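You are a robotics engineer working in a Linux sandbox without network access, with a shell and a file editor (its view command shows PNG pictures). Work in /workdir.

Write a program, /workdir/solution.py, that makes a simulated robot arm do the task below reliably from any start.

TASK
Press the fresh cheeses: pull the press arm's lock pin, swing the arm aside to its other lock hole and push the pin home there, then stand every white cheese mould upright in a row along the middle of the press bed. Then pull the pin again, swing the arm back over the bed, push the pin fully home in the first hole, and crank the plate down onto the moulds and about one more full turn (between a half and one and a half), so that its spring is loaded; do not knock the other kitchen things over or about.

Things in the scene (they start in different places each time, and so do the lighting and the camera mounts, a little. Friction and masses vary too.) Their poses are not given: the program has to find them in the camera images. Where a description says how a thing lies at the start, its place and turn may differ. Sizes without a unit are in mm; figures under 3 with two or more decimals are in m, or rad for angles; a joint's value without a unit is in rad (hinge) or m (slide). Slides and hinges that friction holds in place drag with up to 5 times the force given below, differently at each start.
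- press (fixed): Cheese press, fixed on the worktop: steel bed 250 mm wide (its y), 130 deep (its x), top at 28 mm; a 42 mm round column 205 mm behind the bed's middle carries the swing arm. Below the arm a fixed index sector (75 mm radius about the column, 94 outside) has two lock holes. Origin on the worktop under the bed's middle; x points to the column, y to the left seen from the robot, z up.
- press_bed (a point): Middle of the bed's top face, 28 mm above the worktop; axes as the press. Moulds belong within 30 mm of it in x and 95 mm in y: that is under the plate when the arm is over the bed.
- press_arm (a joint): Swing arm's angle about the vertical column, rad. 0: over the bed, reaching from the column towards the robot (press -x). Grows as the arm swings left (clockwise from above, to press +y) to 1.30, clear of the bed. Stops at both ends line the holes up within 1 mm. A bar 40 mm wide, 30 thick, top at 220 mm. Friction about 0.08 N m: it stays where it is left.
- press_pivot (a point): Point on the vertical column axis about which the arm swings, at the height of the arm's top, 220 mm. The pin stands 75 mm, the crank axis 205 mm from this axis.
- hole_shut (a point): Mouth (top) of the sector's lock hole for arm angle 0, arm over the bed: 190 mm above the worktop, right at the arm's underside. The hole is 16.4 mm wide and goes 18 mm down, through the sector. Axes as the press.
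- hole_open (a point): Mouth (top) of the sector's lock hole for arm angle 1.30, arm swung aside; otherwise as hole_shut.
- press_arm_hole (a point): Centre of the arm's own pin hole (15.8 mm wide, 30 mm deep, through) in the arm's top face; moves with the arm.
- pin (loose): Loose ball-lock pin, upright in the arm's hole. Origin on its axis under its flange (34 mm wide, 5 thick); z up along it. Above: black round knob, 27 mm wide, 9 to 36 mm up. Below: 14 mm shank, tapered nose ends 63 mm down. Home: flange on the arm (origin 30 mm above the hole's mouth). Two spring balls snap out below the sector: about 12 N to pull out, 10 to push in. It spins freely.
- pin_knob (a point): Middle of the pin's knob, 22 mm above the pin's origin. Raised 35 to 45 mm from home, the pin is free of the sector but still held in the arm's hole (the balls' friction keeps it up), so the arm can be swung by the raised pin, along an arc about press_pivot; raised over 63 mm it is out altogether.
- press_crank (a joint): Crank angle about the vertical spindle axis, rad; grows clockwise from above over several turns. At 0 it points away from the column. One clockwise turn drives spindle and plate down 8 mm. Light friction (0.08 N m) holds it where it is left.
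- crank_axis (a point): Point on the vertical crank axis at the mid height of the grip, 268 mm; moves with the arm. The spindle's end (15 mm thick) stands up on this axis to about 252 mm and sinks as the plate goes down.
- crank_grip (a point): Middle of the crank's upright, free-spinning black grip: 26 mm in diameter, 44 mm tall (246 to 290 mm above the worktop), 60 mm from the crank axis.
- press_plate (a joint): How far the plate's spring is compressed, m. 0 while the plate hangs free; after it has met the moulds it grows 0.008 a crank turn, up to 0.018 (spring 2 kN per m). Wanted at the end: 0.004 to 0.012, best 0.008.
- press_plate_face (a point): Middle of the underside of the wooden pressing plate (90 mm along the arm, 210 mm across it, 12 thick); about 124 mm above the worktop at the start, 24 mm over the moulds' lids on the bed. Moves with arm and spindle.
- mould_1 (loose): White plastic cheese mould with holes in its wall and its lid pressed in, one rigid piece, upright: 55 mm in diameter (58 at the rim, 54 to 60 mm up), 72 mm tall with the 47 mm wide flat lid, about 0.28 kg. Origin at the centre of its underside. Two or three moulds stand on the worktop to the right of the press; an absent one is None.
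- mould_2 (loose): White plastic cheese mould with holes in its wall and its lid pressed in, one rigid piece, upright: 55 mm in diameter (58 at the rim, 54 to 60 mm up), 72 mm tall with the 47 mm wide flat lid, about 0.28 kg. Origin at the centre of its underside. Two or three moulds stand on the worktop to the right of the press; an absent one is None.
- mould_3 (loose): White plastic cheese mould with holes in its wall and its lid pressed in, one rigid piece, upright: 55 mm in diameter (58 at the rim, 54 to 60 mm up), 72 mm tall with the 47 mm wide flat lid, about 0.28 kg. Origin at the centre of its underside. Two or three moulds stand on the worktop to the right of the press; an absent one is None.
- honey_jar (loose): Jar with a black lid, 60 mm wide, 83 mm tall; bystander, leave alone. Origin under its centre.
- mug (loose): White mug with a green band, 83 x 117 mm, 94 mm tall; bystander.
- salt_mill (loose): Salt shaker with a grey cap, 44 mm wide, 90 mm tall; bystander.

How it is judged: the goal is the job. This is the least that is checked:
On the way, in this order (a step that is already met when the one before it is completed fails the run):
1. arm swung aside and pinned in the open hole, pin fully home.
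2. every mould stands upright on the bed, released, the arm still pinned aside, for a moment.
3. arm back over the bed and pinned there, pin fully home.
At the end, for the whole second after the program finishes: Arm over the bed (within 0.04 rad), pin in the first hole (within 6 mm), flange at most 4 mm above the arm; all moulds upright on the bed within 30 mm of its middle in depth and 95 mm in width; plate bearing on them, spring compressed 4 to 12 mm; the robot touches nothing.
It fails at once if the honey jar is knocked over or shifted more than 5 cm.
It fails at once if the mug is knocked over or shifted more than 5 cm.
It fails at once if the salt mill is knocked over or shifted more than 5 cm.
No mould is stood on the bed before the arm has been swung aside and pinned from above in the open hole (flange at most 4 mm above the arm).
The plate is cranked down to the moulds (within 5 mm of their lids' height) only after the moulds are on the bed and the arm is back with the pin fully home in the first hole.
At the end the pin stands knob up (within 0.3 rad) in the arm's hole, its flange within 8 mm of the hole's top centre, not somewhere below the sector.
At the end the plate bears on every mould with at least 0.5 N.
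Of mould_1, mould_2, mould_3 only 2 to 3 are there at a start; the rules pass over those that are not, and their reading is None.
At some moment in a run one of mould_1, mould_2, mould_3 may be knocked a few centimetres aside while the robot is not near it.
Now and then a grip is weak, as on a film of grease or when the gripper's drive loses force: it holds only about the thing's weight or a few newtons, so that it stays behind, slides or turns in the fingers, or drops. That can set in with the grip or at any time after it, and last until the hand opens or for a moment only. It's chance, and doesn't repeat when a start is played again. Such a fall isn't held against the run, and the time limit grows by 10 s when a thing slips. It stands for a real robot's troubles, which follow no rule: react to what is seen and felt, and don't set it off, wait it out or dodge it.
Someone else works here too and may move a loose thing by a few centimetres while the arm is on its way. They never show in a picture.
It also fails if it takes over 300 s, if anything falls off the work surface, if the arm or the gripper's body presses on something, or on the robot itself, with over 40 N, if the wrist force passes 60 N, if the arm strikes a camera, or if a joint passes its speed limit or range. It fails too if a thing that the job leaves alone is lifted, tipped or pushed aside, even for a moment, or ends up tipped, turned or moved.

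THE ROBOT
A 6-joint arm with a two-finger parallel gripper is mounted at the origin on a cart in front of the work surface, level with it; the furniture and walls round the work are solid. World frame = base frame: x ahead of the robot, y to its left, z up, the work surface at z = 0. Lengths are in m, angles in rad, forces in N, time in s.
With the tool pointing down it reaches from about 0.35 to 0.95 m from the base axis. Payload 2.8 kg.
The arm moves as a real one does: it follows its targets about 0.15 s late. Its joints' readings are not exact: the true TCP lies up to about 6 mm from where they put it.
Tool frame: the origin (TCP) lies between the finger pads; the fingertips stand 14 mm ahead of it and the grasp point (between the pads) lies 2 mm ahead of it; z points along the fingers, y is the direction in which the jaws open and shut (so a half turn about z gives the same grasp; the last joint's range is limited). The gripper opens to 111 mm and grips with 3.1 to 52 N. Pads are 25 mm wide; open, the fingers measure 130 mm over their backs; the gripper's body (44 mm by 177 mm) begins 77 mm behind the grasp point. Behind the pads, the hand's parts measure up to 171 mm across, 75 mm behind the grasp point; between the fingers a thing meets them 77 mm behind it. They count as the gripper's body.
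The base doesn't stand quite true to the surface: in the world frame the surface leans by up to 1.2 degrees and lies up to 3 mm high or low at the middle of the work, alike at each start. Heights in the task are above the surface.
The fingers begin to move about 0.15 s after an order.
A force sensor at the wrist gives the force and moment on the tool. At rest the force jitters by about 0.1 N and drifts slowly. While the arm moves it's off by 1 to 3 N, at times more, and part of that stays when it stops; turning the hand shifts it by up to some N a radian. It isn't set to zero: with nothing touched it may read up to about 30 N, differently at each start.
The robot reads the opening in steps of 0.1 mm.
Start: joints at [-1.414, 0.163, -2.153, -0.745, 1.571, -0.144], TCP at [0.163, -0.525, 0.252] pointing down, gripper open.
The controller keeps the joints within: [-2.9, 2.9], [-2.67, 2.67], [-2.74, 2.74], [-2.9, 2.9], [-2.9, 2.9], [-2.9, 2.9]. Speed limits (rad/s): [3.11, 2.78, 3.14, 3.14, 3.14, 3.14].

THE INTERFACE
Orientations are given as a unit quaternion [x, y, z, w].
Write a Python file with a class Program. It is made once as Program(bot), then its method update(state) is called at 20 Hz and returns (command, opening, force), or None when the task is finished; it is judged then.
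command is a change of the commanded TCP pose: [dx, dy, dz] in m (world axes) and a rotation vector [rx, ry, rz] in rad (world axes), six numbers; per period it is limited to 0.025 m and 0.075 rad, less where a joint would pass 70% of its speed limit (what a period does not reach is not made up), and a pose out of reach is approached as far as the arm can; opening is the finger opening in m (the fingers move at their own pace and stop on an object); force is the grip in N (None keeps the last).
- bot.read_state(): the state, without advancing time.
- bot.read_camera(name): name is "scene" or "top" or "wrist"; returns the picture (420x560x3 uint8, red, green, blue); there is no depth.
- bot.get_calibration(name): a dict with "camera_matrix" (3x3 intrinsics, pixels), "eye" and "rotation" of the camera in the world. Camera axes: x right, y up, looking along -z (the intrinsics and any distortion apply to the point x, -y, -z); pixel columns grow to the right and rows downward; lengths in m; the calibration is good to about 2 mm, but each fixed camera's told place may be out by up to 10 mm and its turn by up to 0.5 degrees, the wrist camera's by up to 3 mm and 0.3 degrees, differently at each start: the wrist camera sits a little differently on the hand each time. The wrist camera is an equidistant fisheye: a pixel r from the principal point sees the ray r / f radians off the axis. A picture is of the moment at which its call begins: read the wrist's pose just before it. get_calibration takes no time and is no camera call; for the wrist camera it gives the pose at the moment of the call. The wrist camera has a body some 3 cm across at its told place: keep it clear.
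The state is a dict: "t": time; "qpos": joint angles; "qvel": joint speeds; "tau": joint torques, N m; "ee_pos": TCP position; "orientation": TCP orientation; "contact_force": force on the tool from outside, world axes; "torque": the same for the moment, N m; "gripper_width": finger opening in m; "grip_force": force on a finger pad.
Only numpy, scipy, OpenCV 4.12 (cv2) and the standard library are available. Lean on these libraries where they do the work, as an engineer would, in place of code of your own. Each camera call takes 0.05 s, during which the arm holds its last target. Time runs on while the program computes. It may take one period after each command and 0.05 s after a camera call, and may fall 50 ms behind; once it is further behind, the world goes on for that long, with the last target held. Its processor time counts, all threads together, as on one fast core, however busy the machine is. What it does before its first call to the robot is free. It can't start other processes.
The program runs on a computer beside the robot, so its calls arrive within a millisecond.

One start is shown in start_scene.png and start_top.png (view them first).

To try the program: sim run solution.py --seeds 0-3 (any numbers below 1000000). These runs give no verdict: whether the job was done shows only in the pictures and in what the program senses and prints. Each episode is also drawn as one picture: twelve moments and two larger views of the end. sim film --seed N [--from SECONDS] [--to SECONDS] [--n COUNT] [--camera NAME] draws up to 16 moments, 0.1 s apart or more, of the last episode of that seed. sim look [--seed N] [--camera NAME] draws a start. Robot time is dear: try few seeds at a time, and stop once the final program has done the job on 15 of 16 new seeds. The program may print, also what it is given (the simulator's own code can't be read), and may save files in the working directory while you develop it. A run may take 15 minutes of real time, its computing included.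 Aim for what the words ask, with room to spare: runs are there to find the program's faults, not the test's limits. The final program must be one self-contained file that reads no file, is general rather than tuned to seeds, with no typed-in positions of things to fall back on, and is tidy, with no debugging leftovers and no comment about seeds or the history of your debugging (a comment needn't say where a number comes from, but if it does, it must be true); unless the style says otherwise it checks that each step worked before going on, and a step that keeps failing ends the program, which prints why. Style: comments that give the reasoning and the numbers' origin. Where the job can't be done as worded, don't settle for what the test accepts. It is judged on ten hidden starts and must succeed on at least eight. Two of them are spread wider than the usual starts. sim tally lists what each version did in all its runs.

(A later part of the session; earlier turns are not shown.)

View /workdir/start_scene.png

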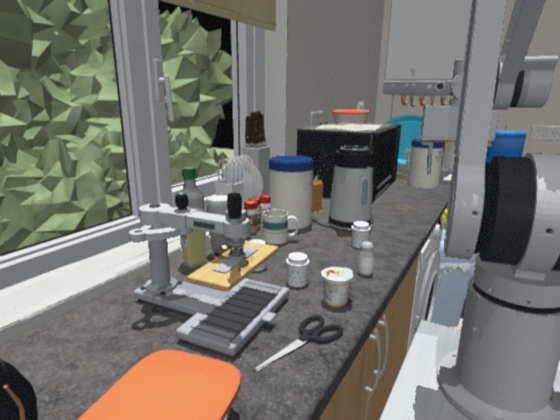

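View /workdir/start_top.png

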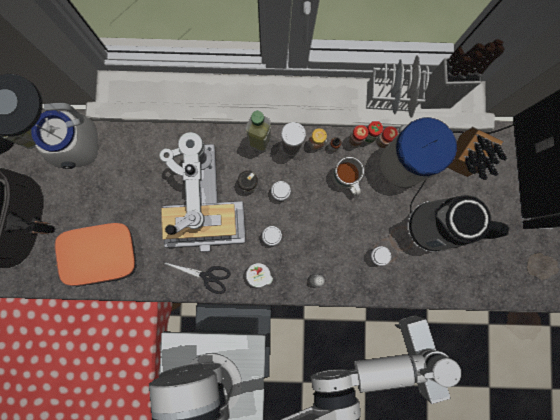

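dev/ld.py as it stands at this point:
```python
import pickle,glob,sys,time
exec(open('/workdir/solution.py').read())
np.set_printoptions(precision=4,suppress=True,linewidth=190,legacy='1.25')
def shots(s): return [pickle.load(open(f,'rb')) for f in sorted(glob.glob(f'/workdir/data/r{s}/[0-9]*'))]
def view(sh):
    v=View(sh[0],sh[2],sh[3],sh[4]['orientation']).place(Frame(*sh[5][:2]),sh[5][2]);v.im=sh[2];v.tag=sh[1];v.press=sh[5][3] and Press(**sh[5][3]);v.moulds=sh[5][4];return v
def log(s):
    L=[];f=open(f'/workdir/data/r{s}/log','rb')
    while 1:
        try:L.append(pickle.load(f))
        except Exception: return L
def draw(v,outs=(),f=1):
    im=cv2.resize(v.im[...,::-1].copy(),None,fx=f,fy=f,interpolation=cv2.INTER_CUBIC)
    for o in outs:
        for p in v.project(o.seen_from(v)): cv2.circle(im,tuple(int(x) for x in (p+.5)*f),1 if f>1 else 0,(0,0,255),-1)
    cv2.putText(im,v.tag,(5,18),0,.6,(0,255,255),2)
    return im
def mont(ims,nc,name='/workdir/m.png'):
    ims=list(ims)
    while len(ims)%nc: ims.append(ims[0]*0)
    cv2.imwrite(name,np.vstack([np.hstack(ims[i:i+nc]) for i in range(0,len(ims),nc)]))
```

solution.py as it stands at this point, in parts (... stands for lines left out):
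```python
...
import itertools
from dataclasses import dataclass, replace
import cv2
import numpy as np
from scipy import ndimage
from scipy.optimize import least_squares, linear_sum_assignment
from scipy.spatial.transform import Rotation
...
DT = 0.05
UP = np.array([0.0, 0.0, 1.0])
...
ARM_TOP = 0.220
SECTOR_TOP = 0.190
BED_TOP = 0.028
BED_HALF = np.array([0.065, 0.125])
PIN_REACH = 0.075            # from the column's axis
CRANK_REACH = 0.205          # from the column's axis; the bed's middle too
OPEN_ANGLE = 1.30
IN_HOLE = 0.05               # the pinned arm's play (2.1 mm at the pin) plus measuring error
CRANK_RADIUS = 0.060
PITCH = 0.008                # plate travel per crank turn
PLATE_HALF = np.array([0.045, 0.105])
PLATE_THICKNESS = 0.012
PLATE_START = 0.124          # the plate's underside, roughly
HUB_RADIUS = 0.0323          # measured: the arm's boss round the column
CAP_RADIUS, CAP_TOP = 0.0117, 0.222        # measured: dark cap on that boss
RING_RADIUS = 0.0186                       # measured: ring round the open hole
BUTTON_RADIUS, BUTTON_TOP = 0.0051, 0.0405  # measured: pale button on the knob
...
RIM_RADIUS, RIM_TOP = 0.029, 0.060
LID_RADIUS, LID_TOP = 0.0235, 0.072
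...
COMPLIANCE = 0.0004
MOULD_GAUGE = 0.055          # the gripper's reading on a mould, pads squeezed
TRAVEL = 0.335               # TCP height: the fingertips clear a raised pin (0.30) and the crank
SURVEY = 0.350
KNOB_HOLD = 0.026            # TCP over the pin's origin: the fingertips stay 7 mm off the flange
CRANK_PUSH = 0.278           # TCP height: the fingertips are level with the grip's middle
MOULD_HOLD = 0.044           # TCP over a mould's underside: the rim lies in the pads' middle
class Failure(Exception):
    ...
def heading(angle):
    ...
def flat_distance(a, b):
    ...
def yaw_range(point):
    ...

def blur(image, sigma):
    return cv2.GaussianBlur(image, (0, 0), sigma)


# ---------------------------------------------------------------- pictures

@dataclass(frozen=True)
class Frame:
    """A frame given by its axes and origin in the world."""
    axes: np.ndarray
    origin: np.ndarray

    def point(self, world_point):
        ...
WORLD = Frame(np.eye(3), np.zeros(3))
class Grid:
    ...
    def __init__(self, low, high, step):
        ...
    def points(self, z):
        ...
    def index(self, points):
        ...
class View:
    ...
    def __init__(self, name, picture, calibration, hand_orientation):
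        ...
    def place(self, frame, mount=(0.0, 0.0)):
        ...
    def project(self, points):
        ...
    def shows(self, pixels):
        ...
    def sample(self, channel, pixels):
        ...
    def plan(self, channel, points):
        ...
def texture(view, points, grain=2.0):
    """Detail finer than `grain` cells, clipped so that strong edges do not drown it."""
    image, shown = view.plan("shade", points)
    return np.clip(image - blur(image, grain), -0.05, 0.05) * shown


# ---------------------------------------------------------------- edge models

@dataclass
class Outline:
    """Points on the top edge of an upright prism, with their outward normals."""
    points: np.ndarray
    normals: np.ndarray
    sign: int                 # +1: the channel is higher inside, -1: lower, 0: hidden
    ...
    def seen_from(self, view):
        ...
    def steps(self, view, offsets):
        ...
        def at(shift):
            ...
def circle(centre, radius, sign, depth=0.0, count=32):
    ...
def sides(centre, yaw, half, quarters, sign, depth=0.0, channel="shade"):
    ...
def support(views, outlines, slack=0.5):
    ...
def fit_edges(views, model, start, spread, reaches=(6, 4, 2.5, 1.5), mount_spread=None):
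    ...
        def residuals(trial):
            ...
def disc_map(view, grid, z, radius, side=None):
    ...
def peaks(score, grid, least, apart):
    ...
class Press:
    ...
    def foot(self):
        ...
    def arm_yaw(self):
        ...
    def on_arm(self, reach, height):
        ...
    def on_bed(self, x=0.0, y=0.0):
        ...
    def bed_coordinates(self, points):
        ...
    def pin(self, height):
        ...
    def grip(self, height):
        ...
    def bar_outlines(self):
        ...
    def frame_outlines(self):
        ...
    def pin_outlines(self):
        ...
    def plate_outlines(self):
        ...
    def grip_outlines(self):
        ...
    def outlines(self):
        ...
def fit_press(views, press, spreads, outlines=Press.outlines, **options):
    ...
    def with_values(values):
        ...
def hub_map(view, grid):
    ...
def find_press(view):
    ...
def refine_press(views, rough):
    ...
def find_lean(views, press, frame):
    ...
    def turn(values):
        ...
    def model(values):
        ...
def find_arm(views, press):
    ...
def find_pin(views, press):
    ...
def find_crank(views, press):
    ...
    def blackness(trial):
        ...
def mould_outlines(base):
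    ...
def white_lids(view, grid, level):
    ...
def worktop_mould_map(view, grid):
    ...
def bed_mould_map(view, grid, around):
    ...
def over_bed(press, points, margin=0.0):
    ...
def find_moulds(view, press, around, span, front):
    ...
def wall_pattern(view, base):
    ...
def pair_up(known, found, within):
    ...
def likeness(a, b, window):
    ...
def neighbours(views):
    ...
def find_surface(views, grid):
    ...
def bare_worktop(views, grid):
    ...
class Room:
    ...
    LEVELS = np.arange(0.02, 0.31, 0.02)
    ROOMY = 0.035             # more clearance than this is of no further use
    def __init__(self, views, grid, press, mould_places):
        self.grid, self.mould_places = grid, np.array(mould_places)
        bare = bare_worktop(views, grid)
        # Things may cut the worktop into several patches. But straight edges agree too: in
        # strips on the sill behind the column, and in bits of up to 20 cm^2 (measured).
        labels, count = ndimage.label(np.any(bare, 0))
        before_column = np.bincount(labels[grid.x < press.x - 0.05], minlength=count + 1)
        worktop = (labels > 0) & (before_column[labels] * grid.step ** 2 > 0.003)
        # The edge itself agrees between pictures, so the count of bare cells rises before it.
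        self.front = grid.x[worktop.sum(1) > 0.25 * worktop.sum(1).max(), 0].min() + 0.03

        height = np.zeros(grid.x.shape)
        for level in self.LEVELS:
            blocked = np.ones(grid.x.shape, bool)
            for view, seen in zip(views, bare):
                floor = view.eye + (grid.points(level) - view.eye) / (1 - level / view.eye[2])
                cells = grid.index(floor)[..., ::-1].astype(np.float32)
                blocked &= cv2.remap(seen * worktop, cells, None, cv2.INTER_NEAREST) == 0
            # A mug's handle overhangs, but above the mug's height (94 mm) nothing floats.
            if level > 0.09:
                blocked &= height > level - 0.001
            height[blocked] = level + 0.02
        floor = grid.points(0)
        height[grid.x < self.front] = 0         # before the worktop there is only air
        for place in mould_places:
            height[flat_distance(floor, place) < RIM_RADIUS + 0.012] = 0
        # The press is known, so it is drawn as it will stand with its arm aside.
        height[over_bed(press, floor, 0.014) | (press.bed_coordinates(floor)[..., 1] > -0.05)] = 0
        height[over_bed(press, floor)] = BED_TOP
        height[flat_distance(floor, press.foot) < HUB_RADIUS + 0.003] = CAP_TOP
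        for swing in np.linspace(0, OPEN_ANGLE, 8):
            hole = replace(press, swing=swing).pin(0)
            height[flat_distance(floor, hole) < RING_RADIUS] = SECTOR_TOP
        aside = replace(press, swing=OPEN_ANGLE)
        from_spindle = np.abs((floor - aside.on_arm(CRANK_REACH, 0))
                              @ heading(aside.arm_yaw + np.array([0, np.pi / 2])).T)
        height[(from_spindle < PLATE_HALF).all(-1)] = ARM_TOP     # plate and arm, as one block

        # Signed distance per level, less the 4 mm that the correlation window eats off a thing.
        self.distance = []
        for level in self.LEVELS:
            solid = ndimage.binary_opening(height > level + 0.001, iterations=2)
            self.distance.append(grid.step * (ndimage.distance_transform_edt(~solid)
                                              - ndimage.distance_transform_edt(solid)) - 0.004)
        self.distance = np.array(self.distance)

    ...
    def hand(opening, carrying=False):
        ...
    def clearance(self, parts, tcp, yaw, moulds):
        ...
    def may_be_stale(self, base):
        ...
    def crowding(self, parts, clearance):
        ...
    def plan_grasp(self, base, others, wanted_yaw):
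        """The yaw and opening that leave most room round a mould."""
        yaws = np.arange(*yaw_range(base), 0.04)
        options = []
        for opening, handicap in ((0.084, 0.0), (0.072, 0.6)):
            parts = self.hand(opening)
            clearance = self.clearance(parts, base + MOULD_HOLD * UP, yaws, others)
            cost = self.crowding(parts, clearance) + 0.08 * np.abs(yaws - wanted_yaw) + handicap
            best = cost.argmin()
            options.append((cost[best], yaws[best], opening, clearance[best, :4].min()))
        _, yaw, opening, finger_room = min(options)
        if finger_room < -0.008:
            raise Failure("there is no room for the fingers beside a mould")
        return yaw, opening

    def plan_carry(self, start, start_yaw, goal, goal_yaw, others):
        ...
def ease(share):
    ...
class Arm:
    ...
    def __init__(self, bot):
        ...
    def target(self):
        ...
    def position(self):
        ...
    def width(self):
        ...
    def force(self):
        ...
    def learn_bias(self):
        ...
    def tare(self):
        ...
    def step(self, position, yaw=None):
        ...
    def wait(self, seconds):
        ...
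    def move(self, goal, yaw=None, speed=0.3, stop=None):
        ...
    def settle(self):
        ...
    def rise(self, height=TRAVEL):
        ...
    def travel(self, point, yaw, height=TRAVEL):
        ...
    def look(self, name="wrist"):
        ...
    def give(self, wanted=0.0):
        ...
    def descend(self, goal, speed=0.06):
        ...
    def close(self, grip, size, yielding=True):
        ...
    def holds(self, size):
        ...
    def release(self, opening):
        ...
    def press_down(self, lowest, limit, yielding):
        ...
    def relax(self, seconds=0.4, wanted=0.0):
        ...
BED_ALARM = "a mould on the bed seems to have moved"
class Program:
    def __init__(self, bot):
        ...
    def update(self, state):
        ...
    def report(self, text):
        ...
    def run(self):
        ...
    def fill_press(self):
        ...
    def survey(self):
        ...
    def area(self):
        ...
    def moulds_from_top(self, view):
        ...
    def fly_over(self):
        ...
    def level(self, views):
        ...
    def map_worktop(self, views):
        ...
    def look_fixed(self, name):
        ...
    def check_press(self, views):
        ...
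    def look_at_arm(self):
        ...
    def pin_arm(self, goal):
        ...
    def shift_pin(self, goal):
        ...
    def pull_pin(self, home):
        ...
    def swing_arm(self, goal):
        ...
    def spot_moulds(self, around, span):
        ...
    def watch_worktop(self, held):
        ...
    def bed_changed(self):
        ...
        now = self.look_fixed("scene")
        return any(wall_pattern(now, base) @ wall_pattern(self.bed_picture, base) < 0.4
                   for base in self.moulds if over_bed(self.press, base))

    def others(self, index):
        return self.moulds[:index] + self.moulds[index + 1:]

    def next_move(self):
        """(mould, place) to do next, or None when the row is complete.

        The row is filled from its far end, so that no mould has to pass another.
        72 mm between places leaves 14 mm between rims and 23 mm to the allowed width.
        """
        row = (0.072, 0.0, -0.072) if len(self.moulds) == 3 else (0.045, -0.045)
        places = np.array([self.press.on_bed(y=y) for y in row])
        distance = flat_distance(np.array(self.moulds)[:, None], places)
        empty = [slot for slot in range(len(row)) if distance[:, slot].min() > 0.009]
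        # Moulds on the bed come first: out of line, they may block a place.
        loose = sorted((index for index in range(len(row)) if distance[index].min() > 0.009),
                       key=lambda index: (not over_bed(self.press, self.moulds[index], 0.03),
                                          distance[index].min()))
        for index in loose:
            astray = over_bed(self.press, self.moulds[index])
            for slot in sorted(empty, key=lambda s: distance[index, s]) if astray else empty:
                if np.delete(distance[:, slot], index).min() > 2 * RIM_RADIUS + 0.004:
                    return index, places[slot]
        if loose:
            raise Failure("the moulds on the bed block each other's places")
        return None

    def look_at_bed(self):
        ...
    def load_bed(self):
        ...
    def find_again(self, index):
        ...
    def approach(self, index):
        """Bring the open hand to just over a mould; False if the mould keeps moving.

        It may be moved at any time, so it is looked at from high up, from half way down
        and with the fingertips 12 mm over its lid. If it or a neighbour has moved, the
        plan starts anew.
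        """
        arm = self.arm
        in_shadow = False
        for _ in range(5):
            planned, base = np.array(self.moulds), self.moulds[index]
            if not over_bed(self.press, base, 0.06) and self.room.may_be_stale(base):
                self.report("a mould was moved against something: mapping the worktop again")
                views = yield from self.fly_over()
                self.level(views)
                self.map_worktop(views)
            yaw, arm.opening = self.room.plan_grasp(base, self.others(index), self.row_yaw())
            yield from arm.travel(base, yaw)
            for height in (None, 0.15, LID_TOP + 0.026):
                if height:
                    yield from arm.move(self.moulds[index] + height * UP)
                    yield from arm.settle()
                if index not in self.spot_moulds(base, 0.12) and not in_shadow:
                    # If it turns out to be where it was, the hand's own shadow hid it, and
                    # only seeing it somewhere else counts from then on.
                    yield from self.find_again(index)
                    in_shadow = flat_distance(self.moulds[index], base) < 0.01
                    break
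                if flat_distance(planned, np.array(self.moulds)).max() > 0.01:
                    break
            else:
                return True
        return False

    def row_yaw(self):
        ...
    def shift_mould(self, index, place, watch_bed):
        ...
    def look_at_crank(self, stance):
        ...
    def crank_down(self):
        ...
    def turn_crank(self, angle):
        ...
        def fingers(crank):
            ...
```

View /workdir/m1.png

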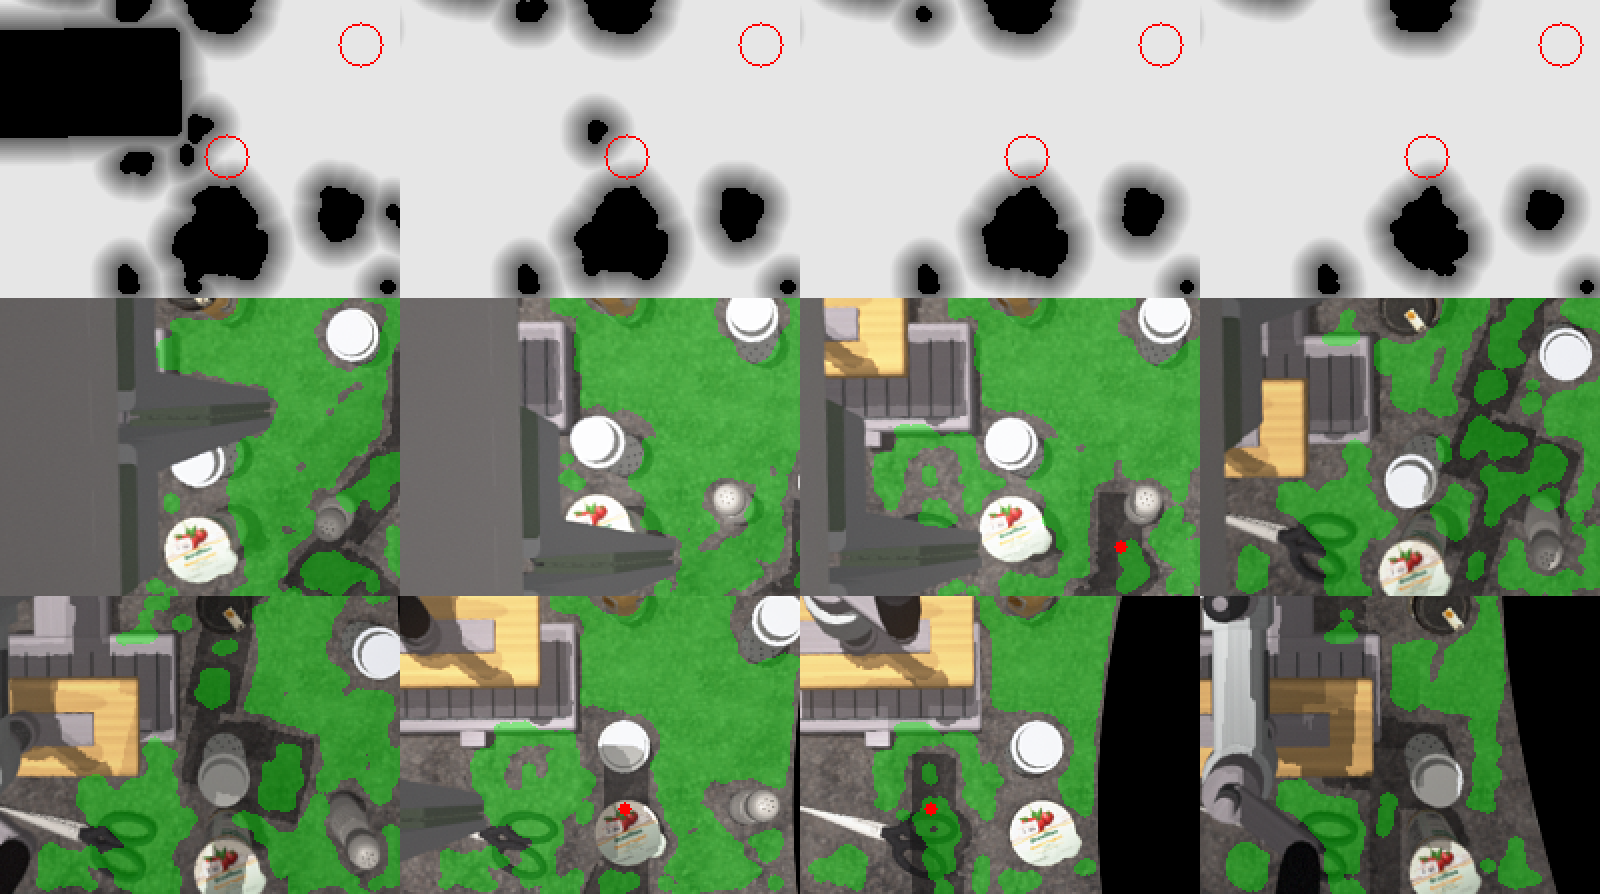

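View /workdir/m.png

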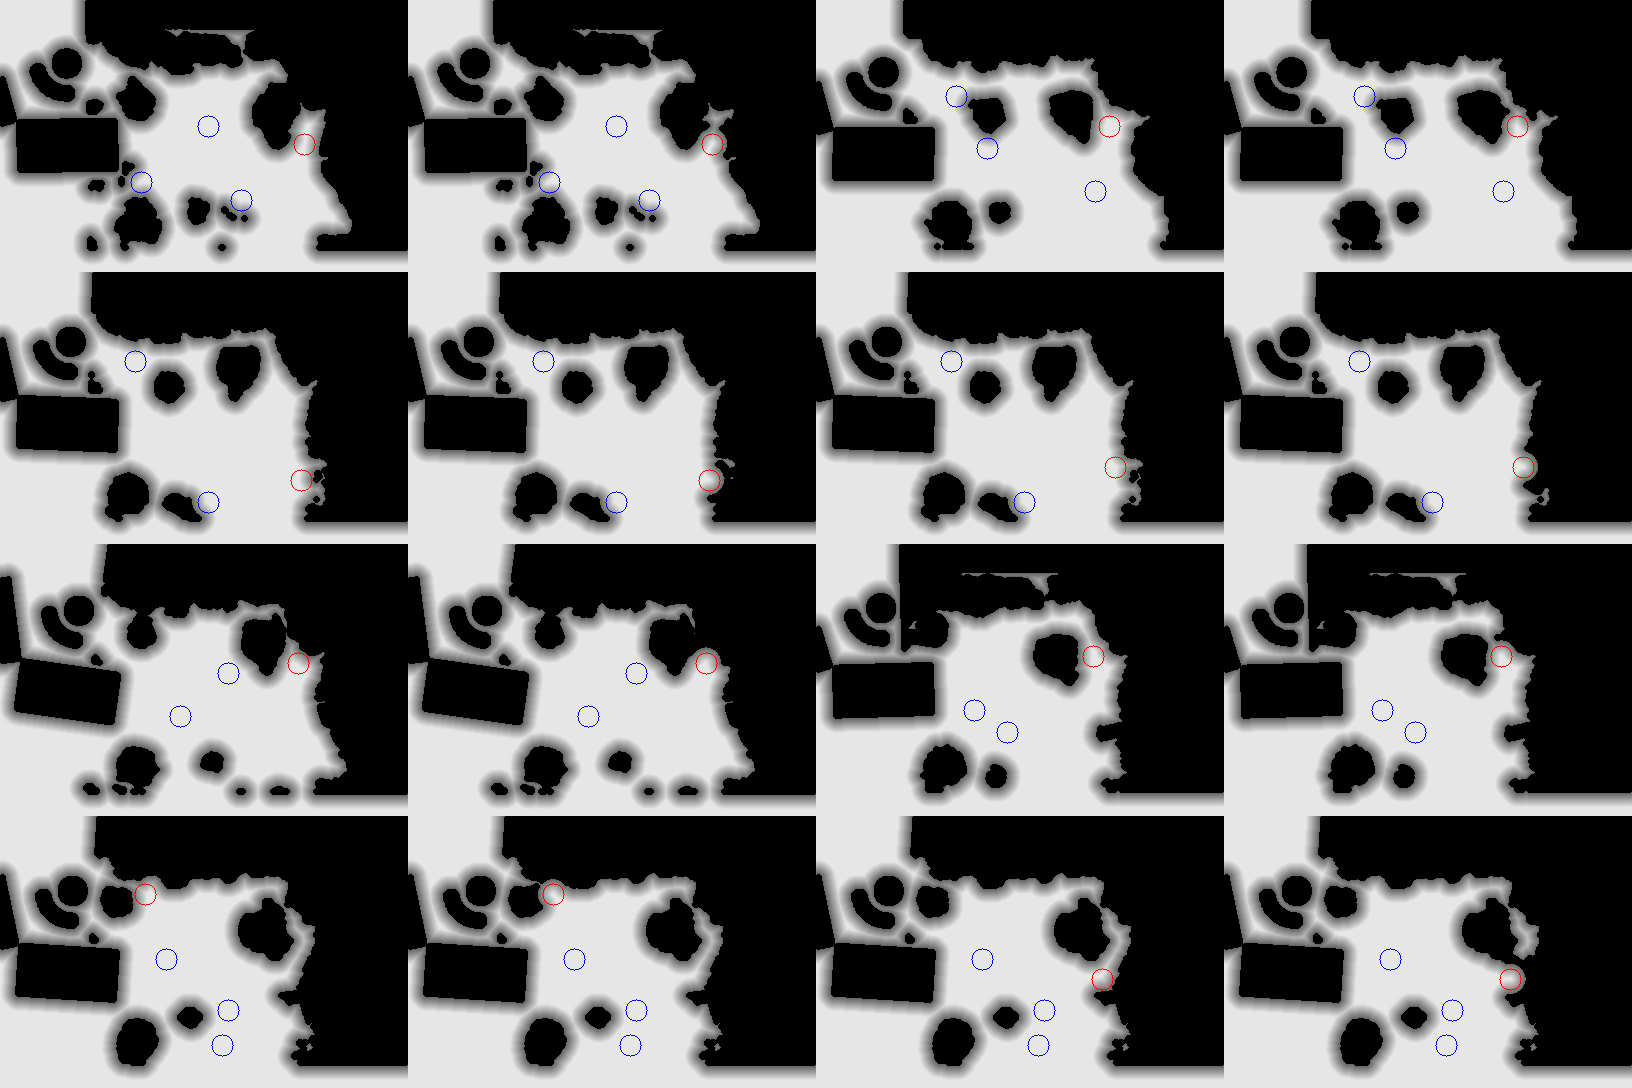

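```bash
cd /workdir && python3 - <<'P'
s=open('solution.py').read()
def rep(old,new):
    global s
    assert s.count(old)==1,old
    s=s.replace(old,new)
rep('''        # The press is known, so it is drawn as it will stand with its arm aside.
        height[over_bed(press, floor, 0.014) | (press.bed_coordinates(floor)[..., 1] > -0.05)] = 0
        height[over_bed(press, floor)] = BED_TOP
''','''        height[over_bed(press, floor, 0.014) | (press.bed_coordinates(floor)[..., 1] > -0.05)] = 0
        # Shadows and gaps too narrow to see into leave low heaps. A thing that could meet the
        # fingertips, 30 mm up, hides the air over itself too, so its heap passes 60 mm.
        heaps = ndimage.label(height)[0]
        height[~np.isin(heaps, heaps[height > 0.061])] = 0
        # The press is known, so it is drawn as it will stand with its arm aside.
        height[over_bed(press, floor)] = BED_TOP
''')
rep('''        """The yaw and opening that leave most room round a mould."""''',
    '''        """The yaw and opening that leave most room round a mould, and the fingers' room."""''')
rep('''        _, yaw, opening, finger_room = min(options)
        if finger_room < -0.008:
            raise Failure("there is no room for the fingers beside a mould")
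        return yaw, opening
''','''        return min(options)[1:]
''')
rep('''    def next_move(self):
''','''    def grasp(self, index):
        return self.room.plan_grasp(self.moulds[index], self.others(index), self.row_yaw())

    def next_move(self):
''')
rep('''        # Moulds on the bed come first: out of line, they may block a place.
        loose = sorted((index for index in range(len(row)) if distance[index].min() > 0.009),
                       key=lambda index: (not over_bed(self.press, self.moulds[index], 0.03),
                                          distance[index].min()))
''','''        # Moulds on the bed come first: out of line, they may block a place. One that is
        # hemmed in comes last, when its neighbours have gone.
        loose = sorted((index for index in range(len(row)) if distance[index].min() > 0.009),
                       key=lambda index: (not over_bed(self.press, self.moulds[index], 0.03),
                                          self.grasp(index)[2] < 0.005, distance[index].min()))
''')
rep('''            yaw, arm.opening = self.room.plan_grasp(base, self.others(index), self.row_yaw())
''','''            yaw, arm.opening, finger_room = self.grasp(index)
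            if finger_room < -0.008:          # the map draws things larger than they are
                raise Failure("there is no room for the fingers beside a mould")
''')
open('solution.py','w').write(s)
P
awk 'length>100' solution.py
python3 dev/m208.py 208 | sed -n 3,10p
cat > dev/cmpmap.py <<'P'
from ld import *
old={};exec(open('/workdir/dev/v12.py').read().replace('@dataclass','@dataclass'),old:=sys.modules.setdefault('v12',type(sys)('v12')).__dict__)
ims=[]
for s in sys.argv[1:]:
    S=shots(s);L=log(s);V=[view(x) for x in S]
    l=[l for l in L if l['press'] and l['t']>30][0];p=Press(**l['press'])
    class B:
        def read_state(s): return S[0][4]
    P=Program(B());P.press=p;P.moulds=[m.copy() for m in l['moulds']]
    F=[v.place(WORLD) for v in V if v.tag.startswith('fly_over') and float(v.tag.split()[1])<30]
    P.level(F);P.map_worktop(F);R=P.room;g=R.grid;R0=old['Room'](F,g,p,R.mould_places)
    top=V[0].place(WORLD)
    im=cv2.remap(top.im[...,::-1].copy(),top.project(g.points(0.03)).astype(np.float32),None,1)
    a,b=R0.distance[0]<0,R.distance[0]<0
    im[a&b]=im[a&b]*.6+[100,0,0];im[a&~b]=im[a&~b]*.5+[0,120,0];im[b&~a]=[0,0,255]
    for i,m in enumerate(P.moulds):
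        yaw,op,fr=P.grasp(i);print(s,i,'yaw %.2f op %.0f room %.0f'%(yaw,op*1e3,fr*1e3))
        H=R.hand(op)[:4];C=m+H[:,:1]*heading(yaw)+H[:,1:2]*heading(yaw-np.pi/2)
        for c in C: cv2.circle(im,tuple(g.index(c)[::-1].astype(int).tolist()),3,(0,255,255))
    print(P.next_move()[0])
    im=np.ascontiguousarray(im[::-1,::-1]);cv2.putText(im,s,(5,20),0,.7,(0,255,255),2);ims.append(cv2.resize(im,(530,354)))
mont(ims,3)
P
python3 dev/cmpmap.py 208 23 24 6 100 101 102
```

View /workdir/m.png

```text
0 0.084 [-19 -19 -16  -5   1  -6 -18 -20 -21 -20 -20 -20 -19 -21 -20 -18 -18 -20 -14  -2   1 -10 -19 -20 -20 -20 -20 -20 -20]
0 0.072 [-14 -14 -14  -3   4  -5 -14 -14 -14 -16 -14 -16 -16 -16 -14 -14 -14 -14 -10  -3   1  -8 -14 -14 -16 -14 -14 -14 -14]
1 0.084 [60 58 56 57 58 63 68 76 83 84 81 82 82 76 69 62 59 58 58 57 58 63 70 78 85 83 83 81 83]
1 0.072 [64 63 64 63 63 66 70 78 85 89 88 88 86 80 73 68 64 63 63 62 63 68 73 80 88 88 88 87 83]
2 0.084 [39 29 24 21 22 20 23 29 37 47 57 63 69 66 55 45 36 28 23 21 21 20 26 31 40 49 60 66 70]
2 0.072 [40 34 28 26 28 26 28 33 39 47 55 63 72 63 54 47 38 31 28 26 27 28 31 36 41 50 58 66 68]
[-3.7616 -3.5616 -3.3616 -3.1616 -2.9616 -2.7616 -2.5616 -2.3616 -2.1616 -1.9616 -1.7616 -1.5616 -1.3616 -1.1616 -0.9616 -0.7616 -0.5616 -0.3616 -0.1616  0.0384  0.2384  0.4384  0.6384
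  0.8384  1.0384  1.2384  1.4384  1.6384  1.8384]
208 0 yaw 0.61 op 84 room 4
208 1 yaw -1.56 op 84 room 83
208 2 yaw -1.56 op 84 room 63
1
23 0 yaw -2.66 op 84 room 34
23 1 yaw -2.03 op 84 room 33
23 2 yaw -1.68 op 84 room 84
0
24 0 yaw -0.27 op 84 room 34
24 1 yaw -2.78 op 84 room 8
24 2 yaw -1.60 op 84 room 66
1
6 0 yaw -1.19 op 84 room 19
6 1 yaw -3.12 op 84 room 20
1
100 0 yaw -1.70 op 84 room 60
100 1 yaw -3.51 op 84 room 28
0
101 0 yaw -1.55 op 84 room 38
101 1 yaw -2.59 op 84 room 41
0
102 0 yaw -1.62 op 84 room 77
102 1 yaw -0.71 op 84 room 32
102 2 yaw -2.80 op 84 room 34
0
```

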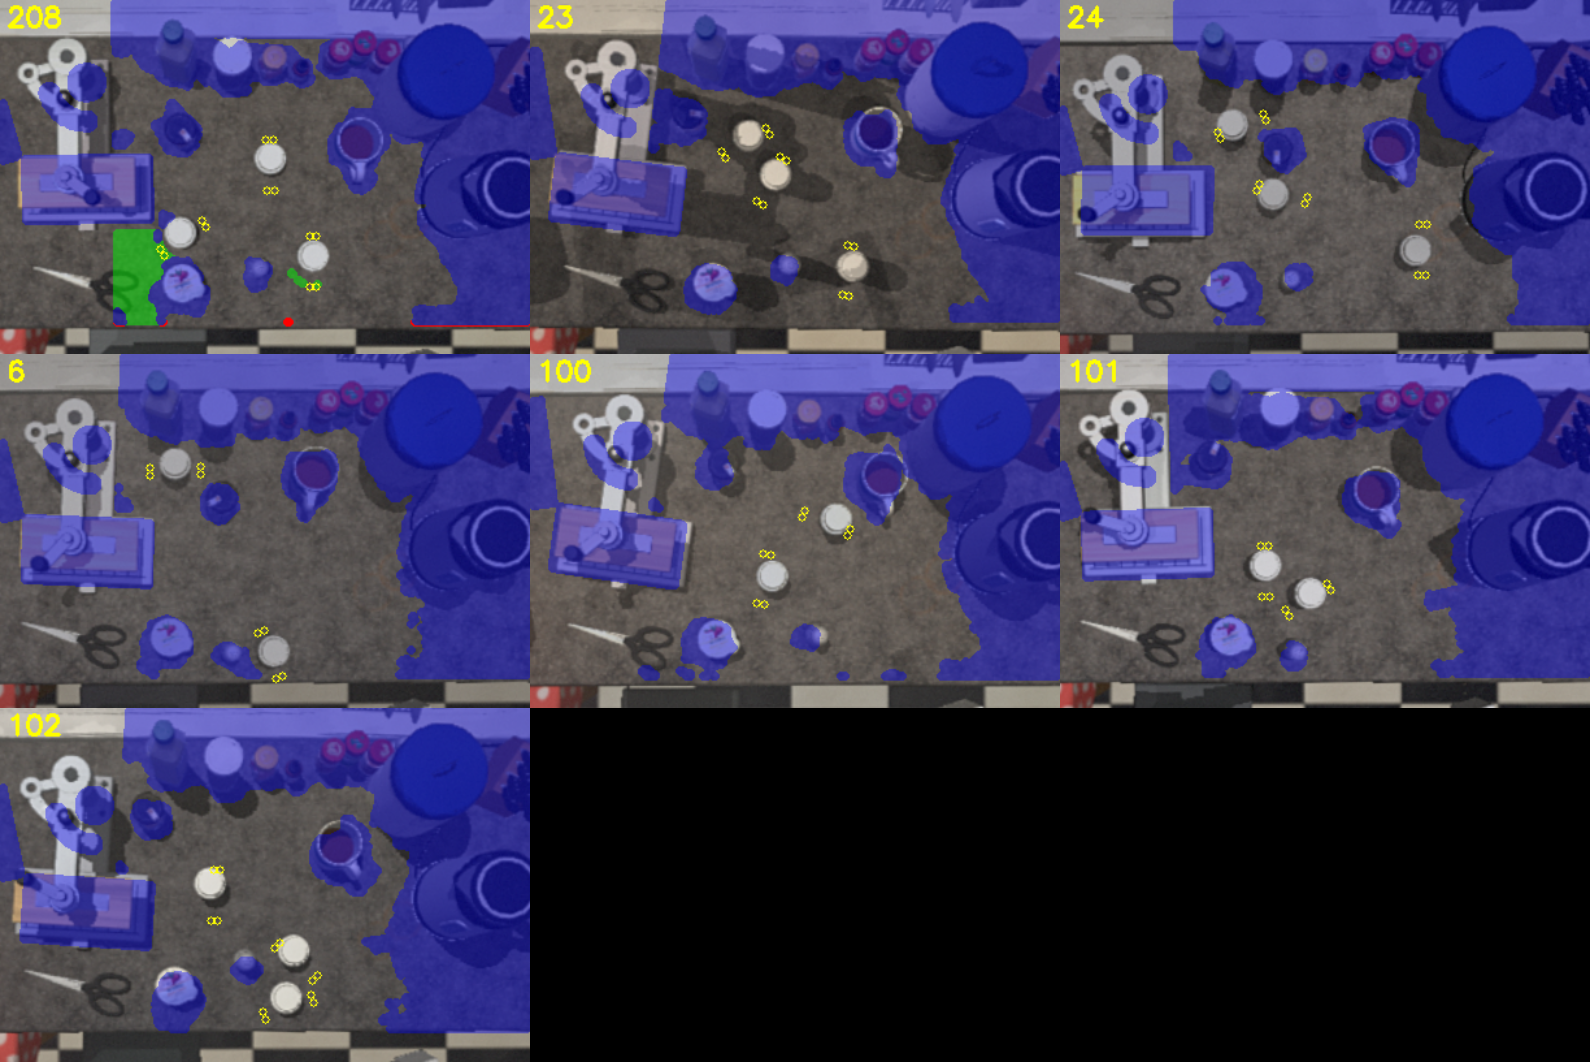

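```bash
cd /workdir && python3 - <<'P'
s=open('solution.py').read()
def rep(old,new):
    global s
    assert s.count(old)==1,old
    s=s.replace(old,new)
rep('''        # Shadows and gaps too narrow to see into leave low heaps. A thing that could meet the
        # fingertips, 30 mm up, hides the air over itself too, so its heap passes 60 mm.
        heaps =''','''        # Shadows and gaps too narrow to see into leave slivers and low heaps. A thing that could
        # meet the fingertips, 30 mm up, hides the air over itself too: its heap passes 60 mm.
        diamond = ndimage.iterate_structure(ndimage.generate_binary_structure(2, 1), 2)
        height = ndimage.grey_opening(height, footprint=diamond)
        heaps =''')
rep('''ndimage.binary_opening(height > level + 0.001, iterations=2)''','height > level + 0.001')
open('solution.py','w').write(s)
P
awk 'length>100' solution.py
python3 dev/cmpmap.py 208 23 24 6 100 101 102
```

View /workdir/m.png

```text
208 0 yaw 0.13 op 84 room 20
208 1 yaw -1.56 op 84 room 83
208 2 yaw -1.56 op 84 room 63
0
23 0 yaw -2.66 op 84 room 34
23 1 yaw -2.03 op 84 room 33
23 2 yaw -1.68 op 84 room 84
0
24 0 yaw -0.27 op 84 room 34
24 1 yaw -2.78 op 84 room 8
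24 2 yaw -1.60 op 84 room 66
1
6 0 yaw -1.19 op 84 room 19
6 1 yaw -3.12 op 84 room 20
1
100 0 yaw -1.70 op 84 room 60
100 1 yaw -3.51 op 84 room 28
0
101 0 yaw -1.55 op 84 room 38
101 1 yaw -2.59 op 84 room 41
0
102 0 yaw -1.62 op 84 room 77
102 1 yaw -0.71 op 84 room 32
102 2 yaw -2.80 op 84 room 34
0
```

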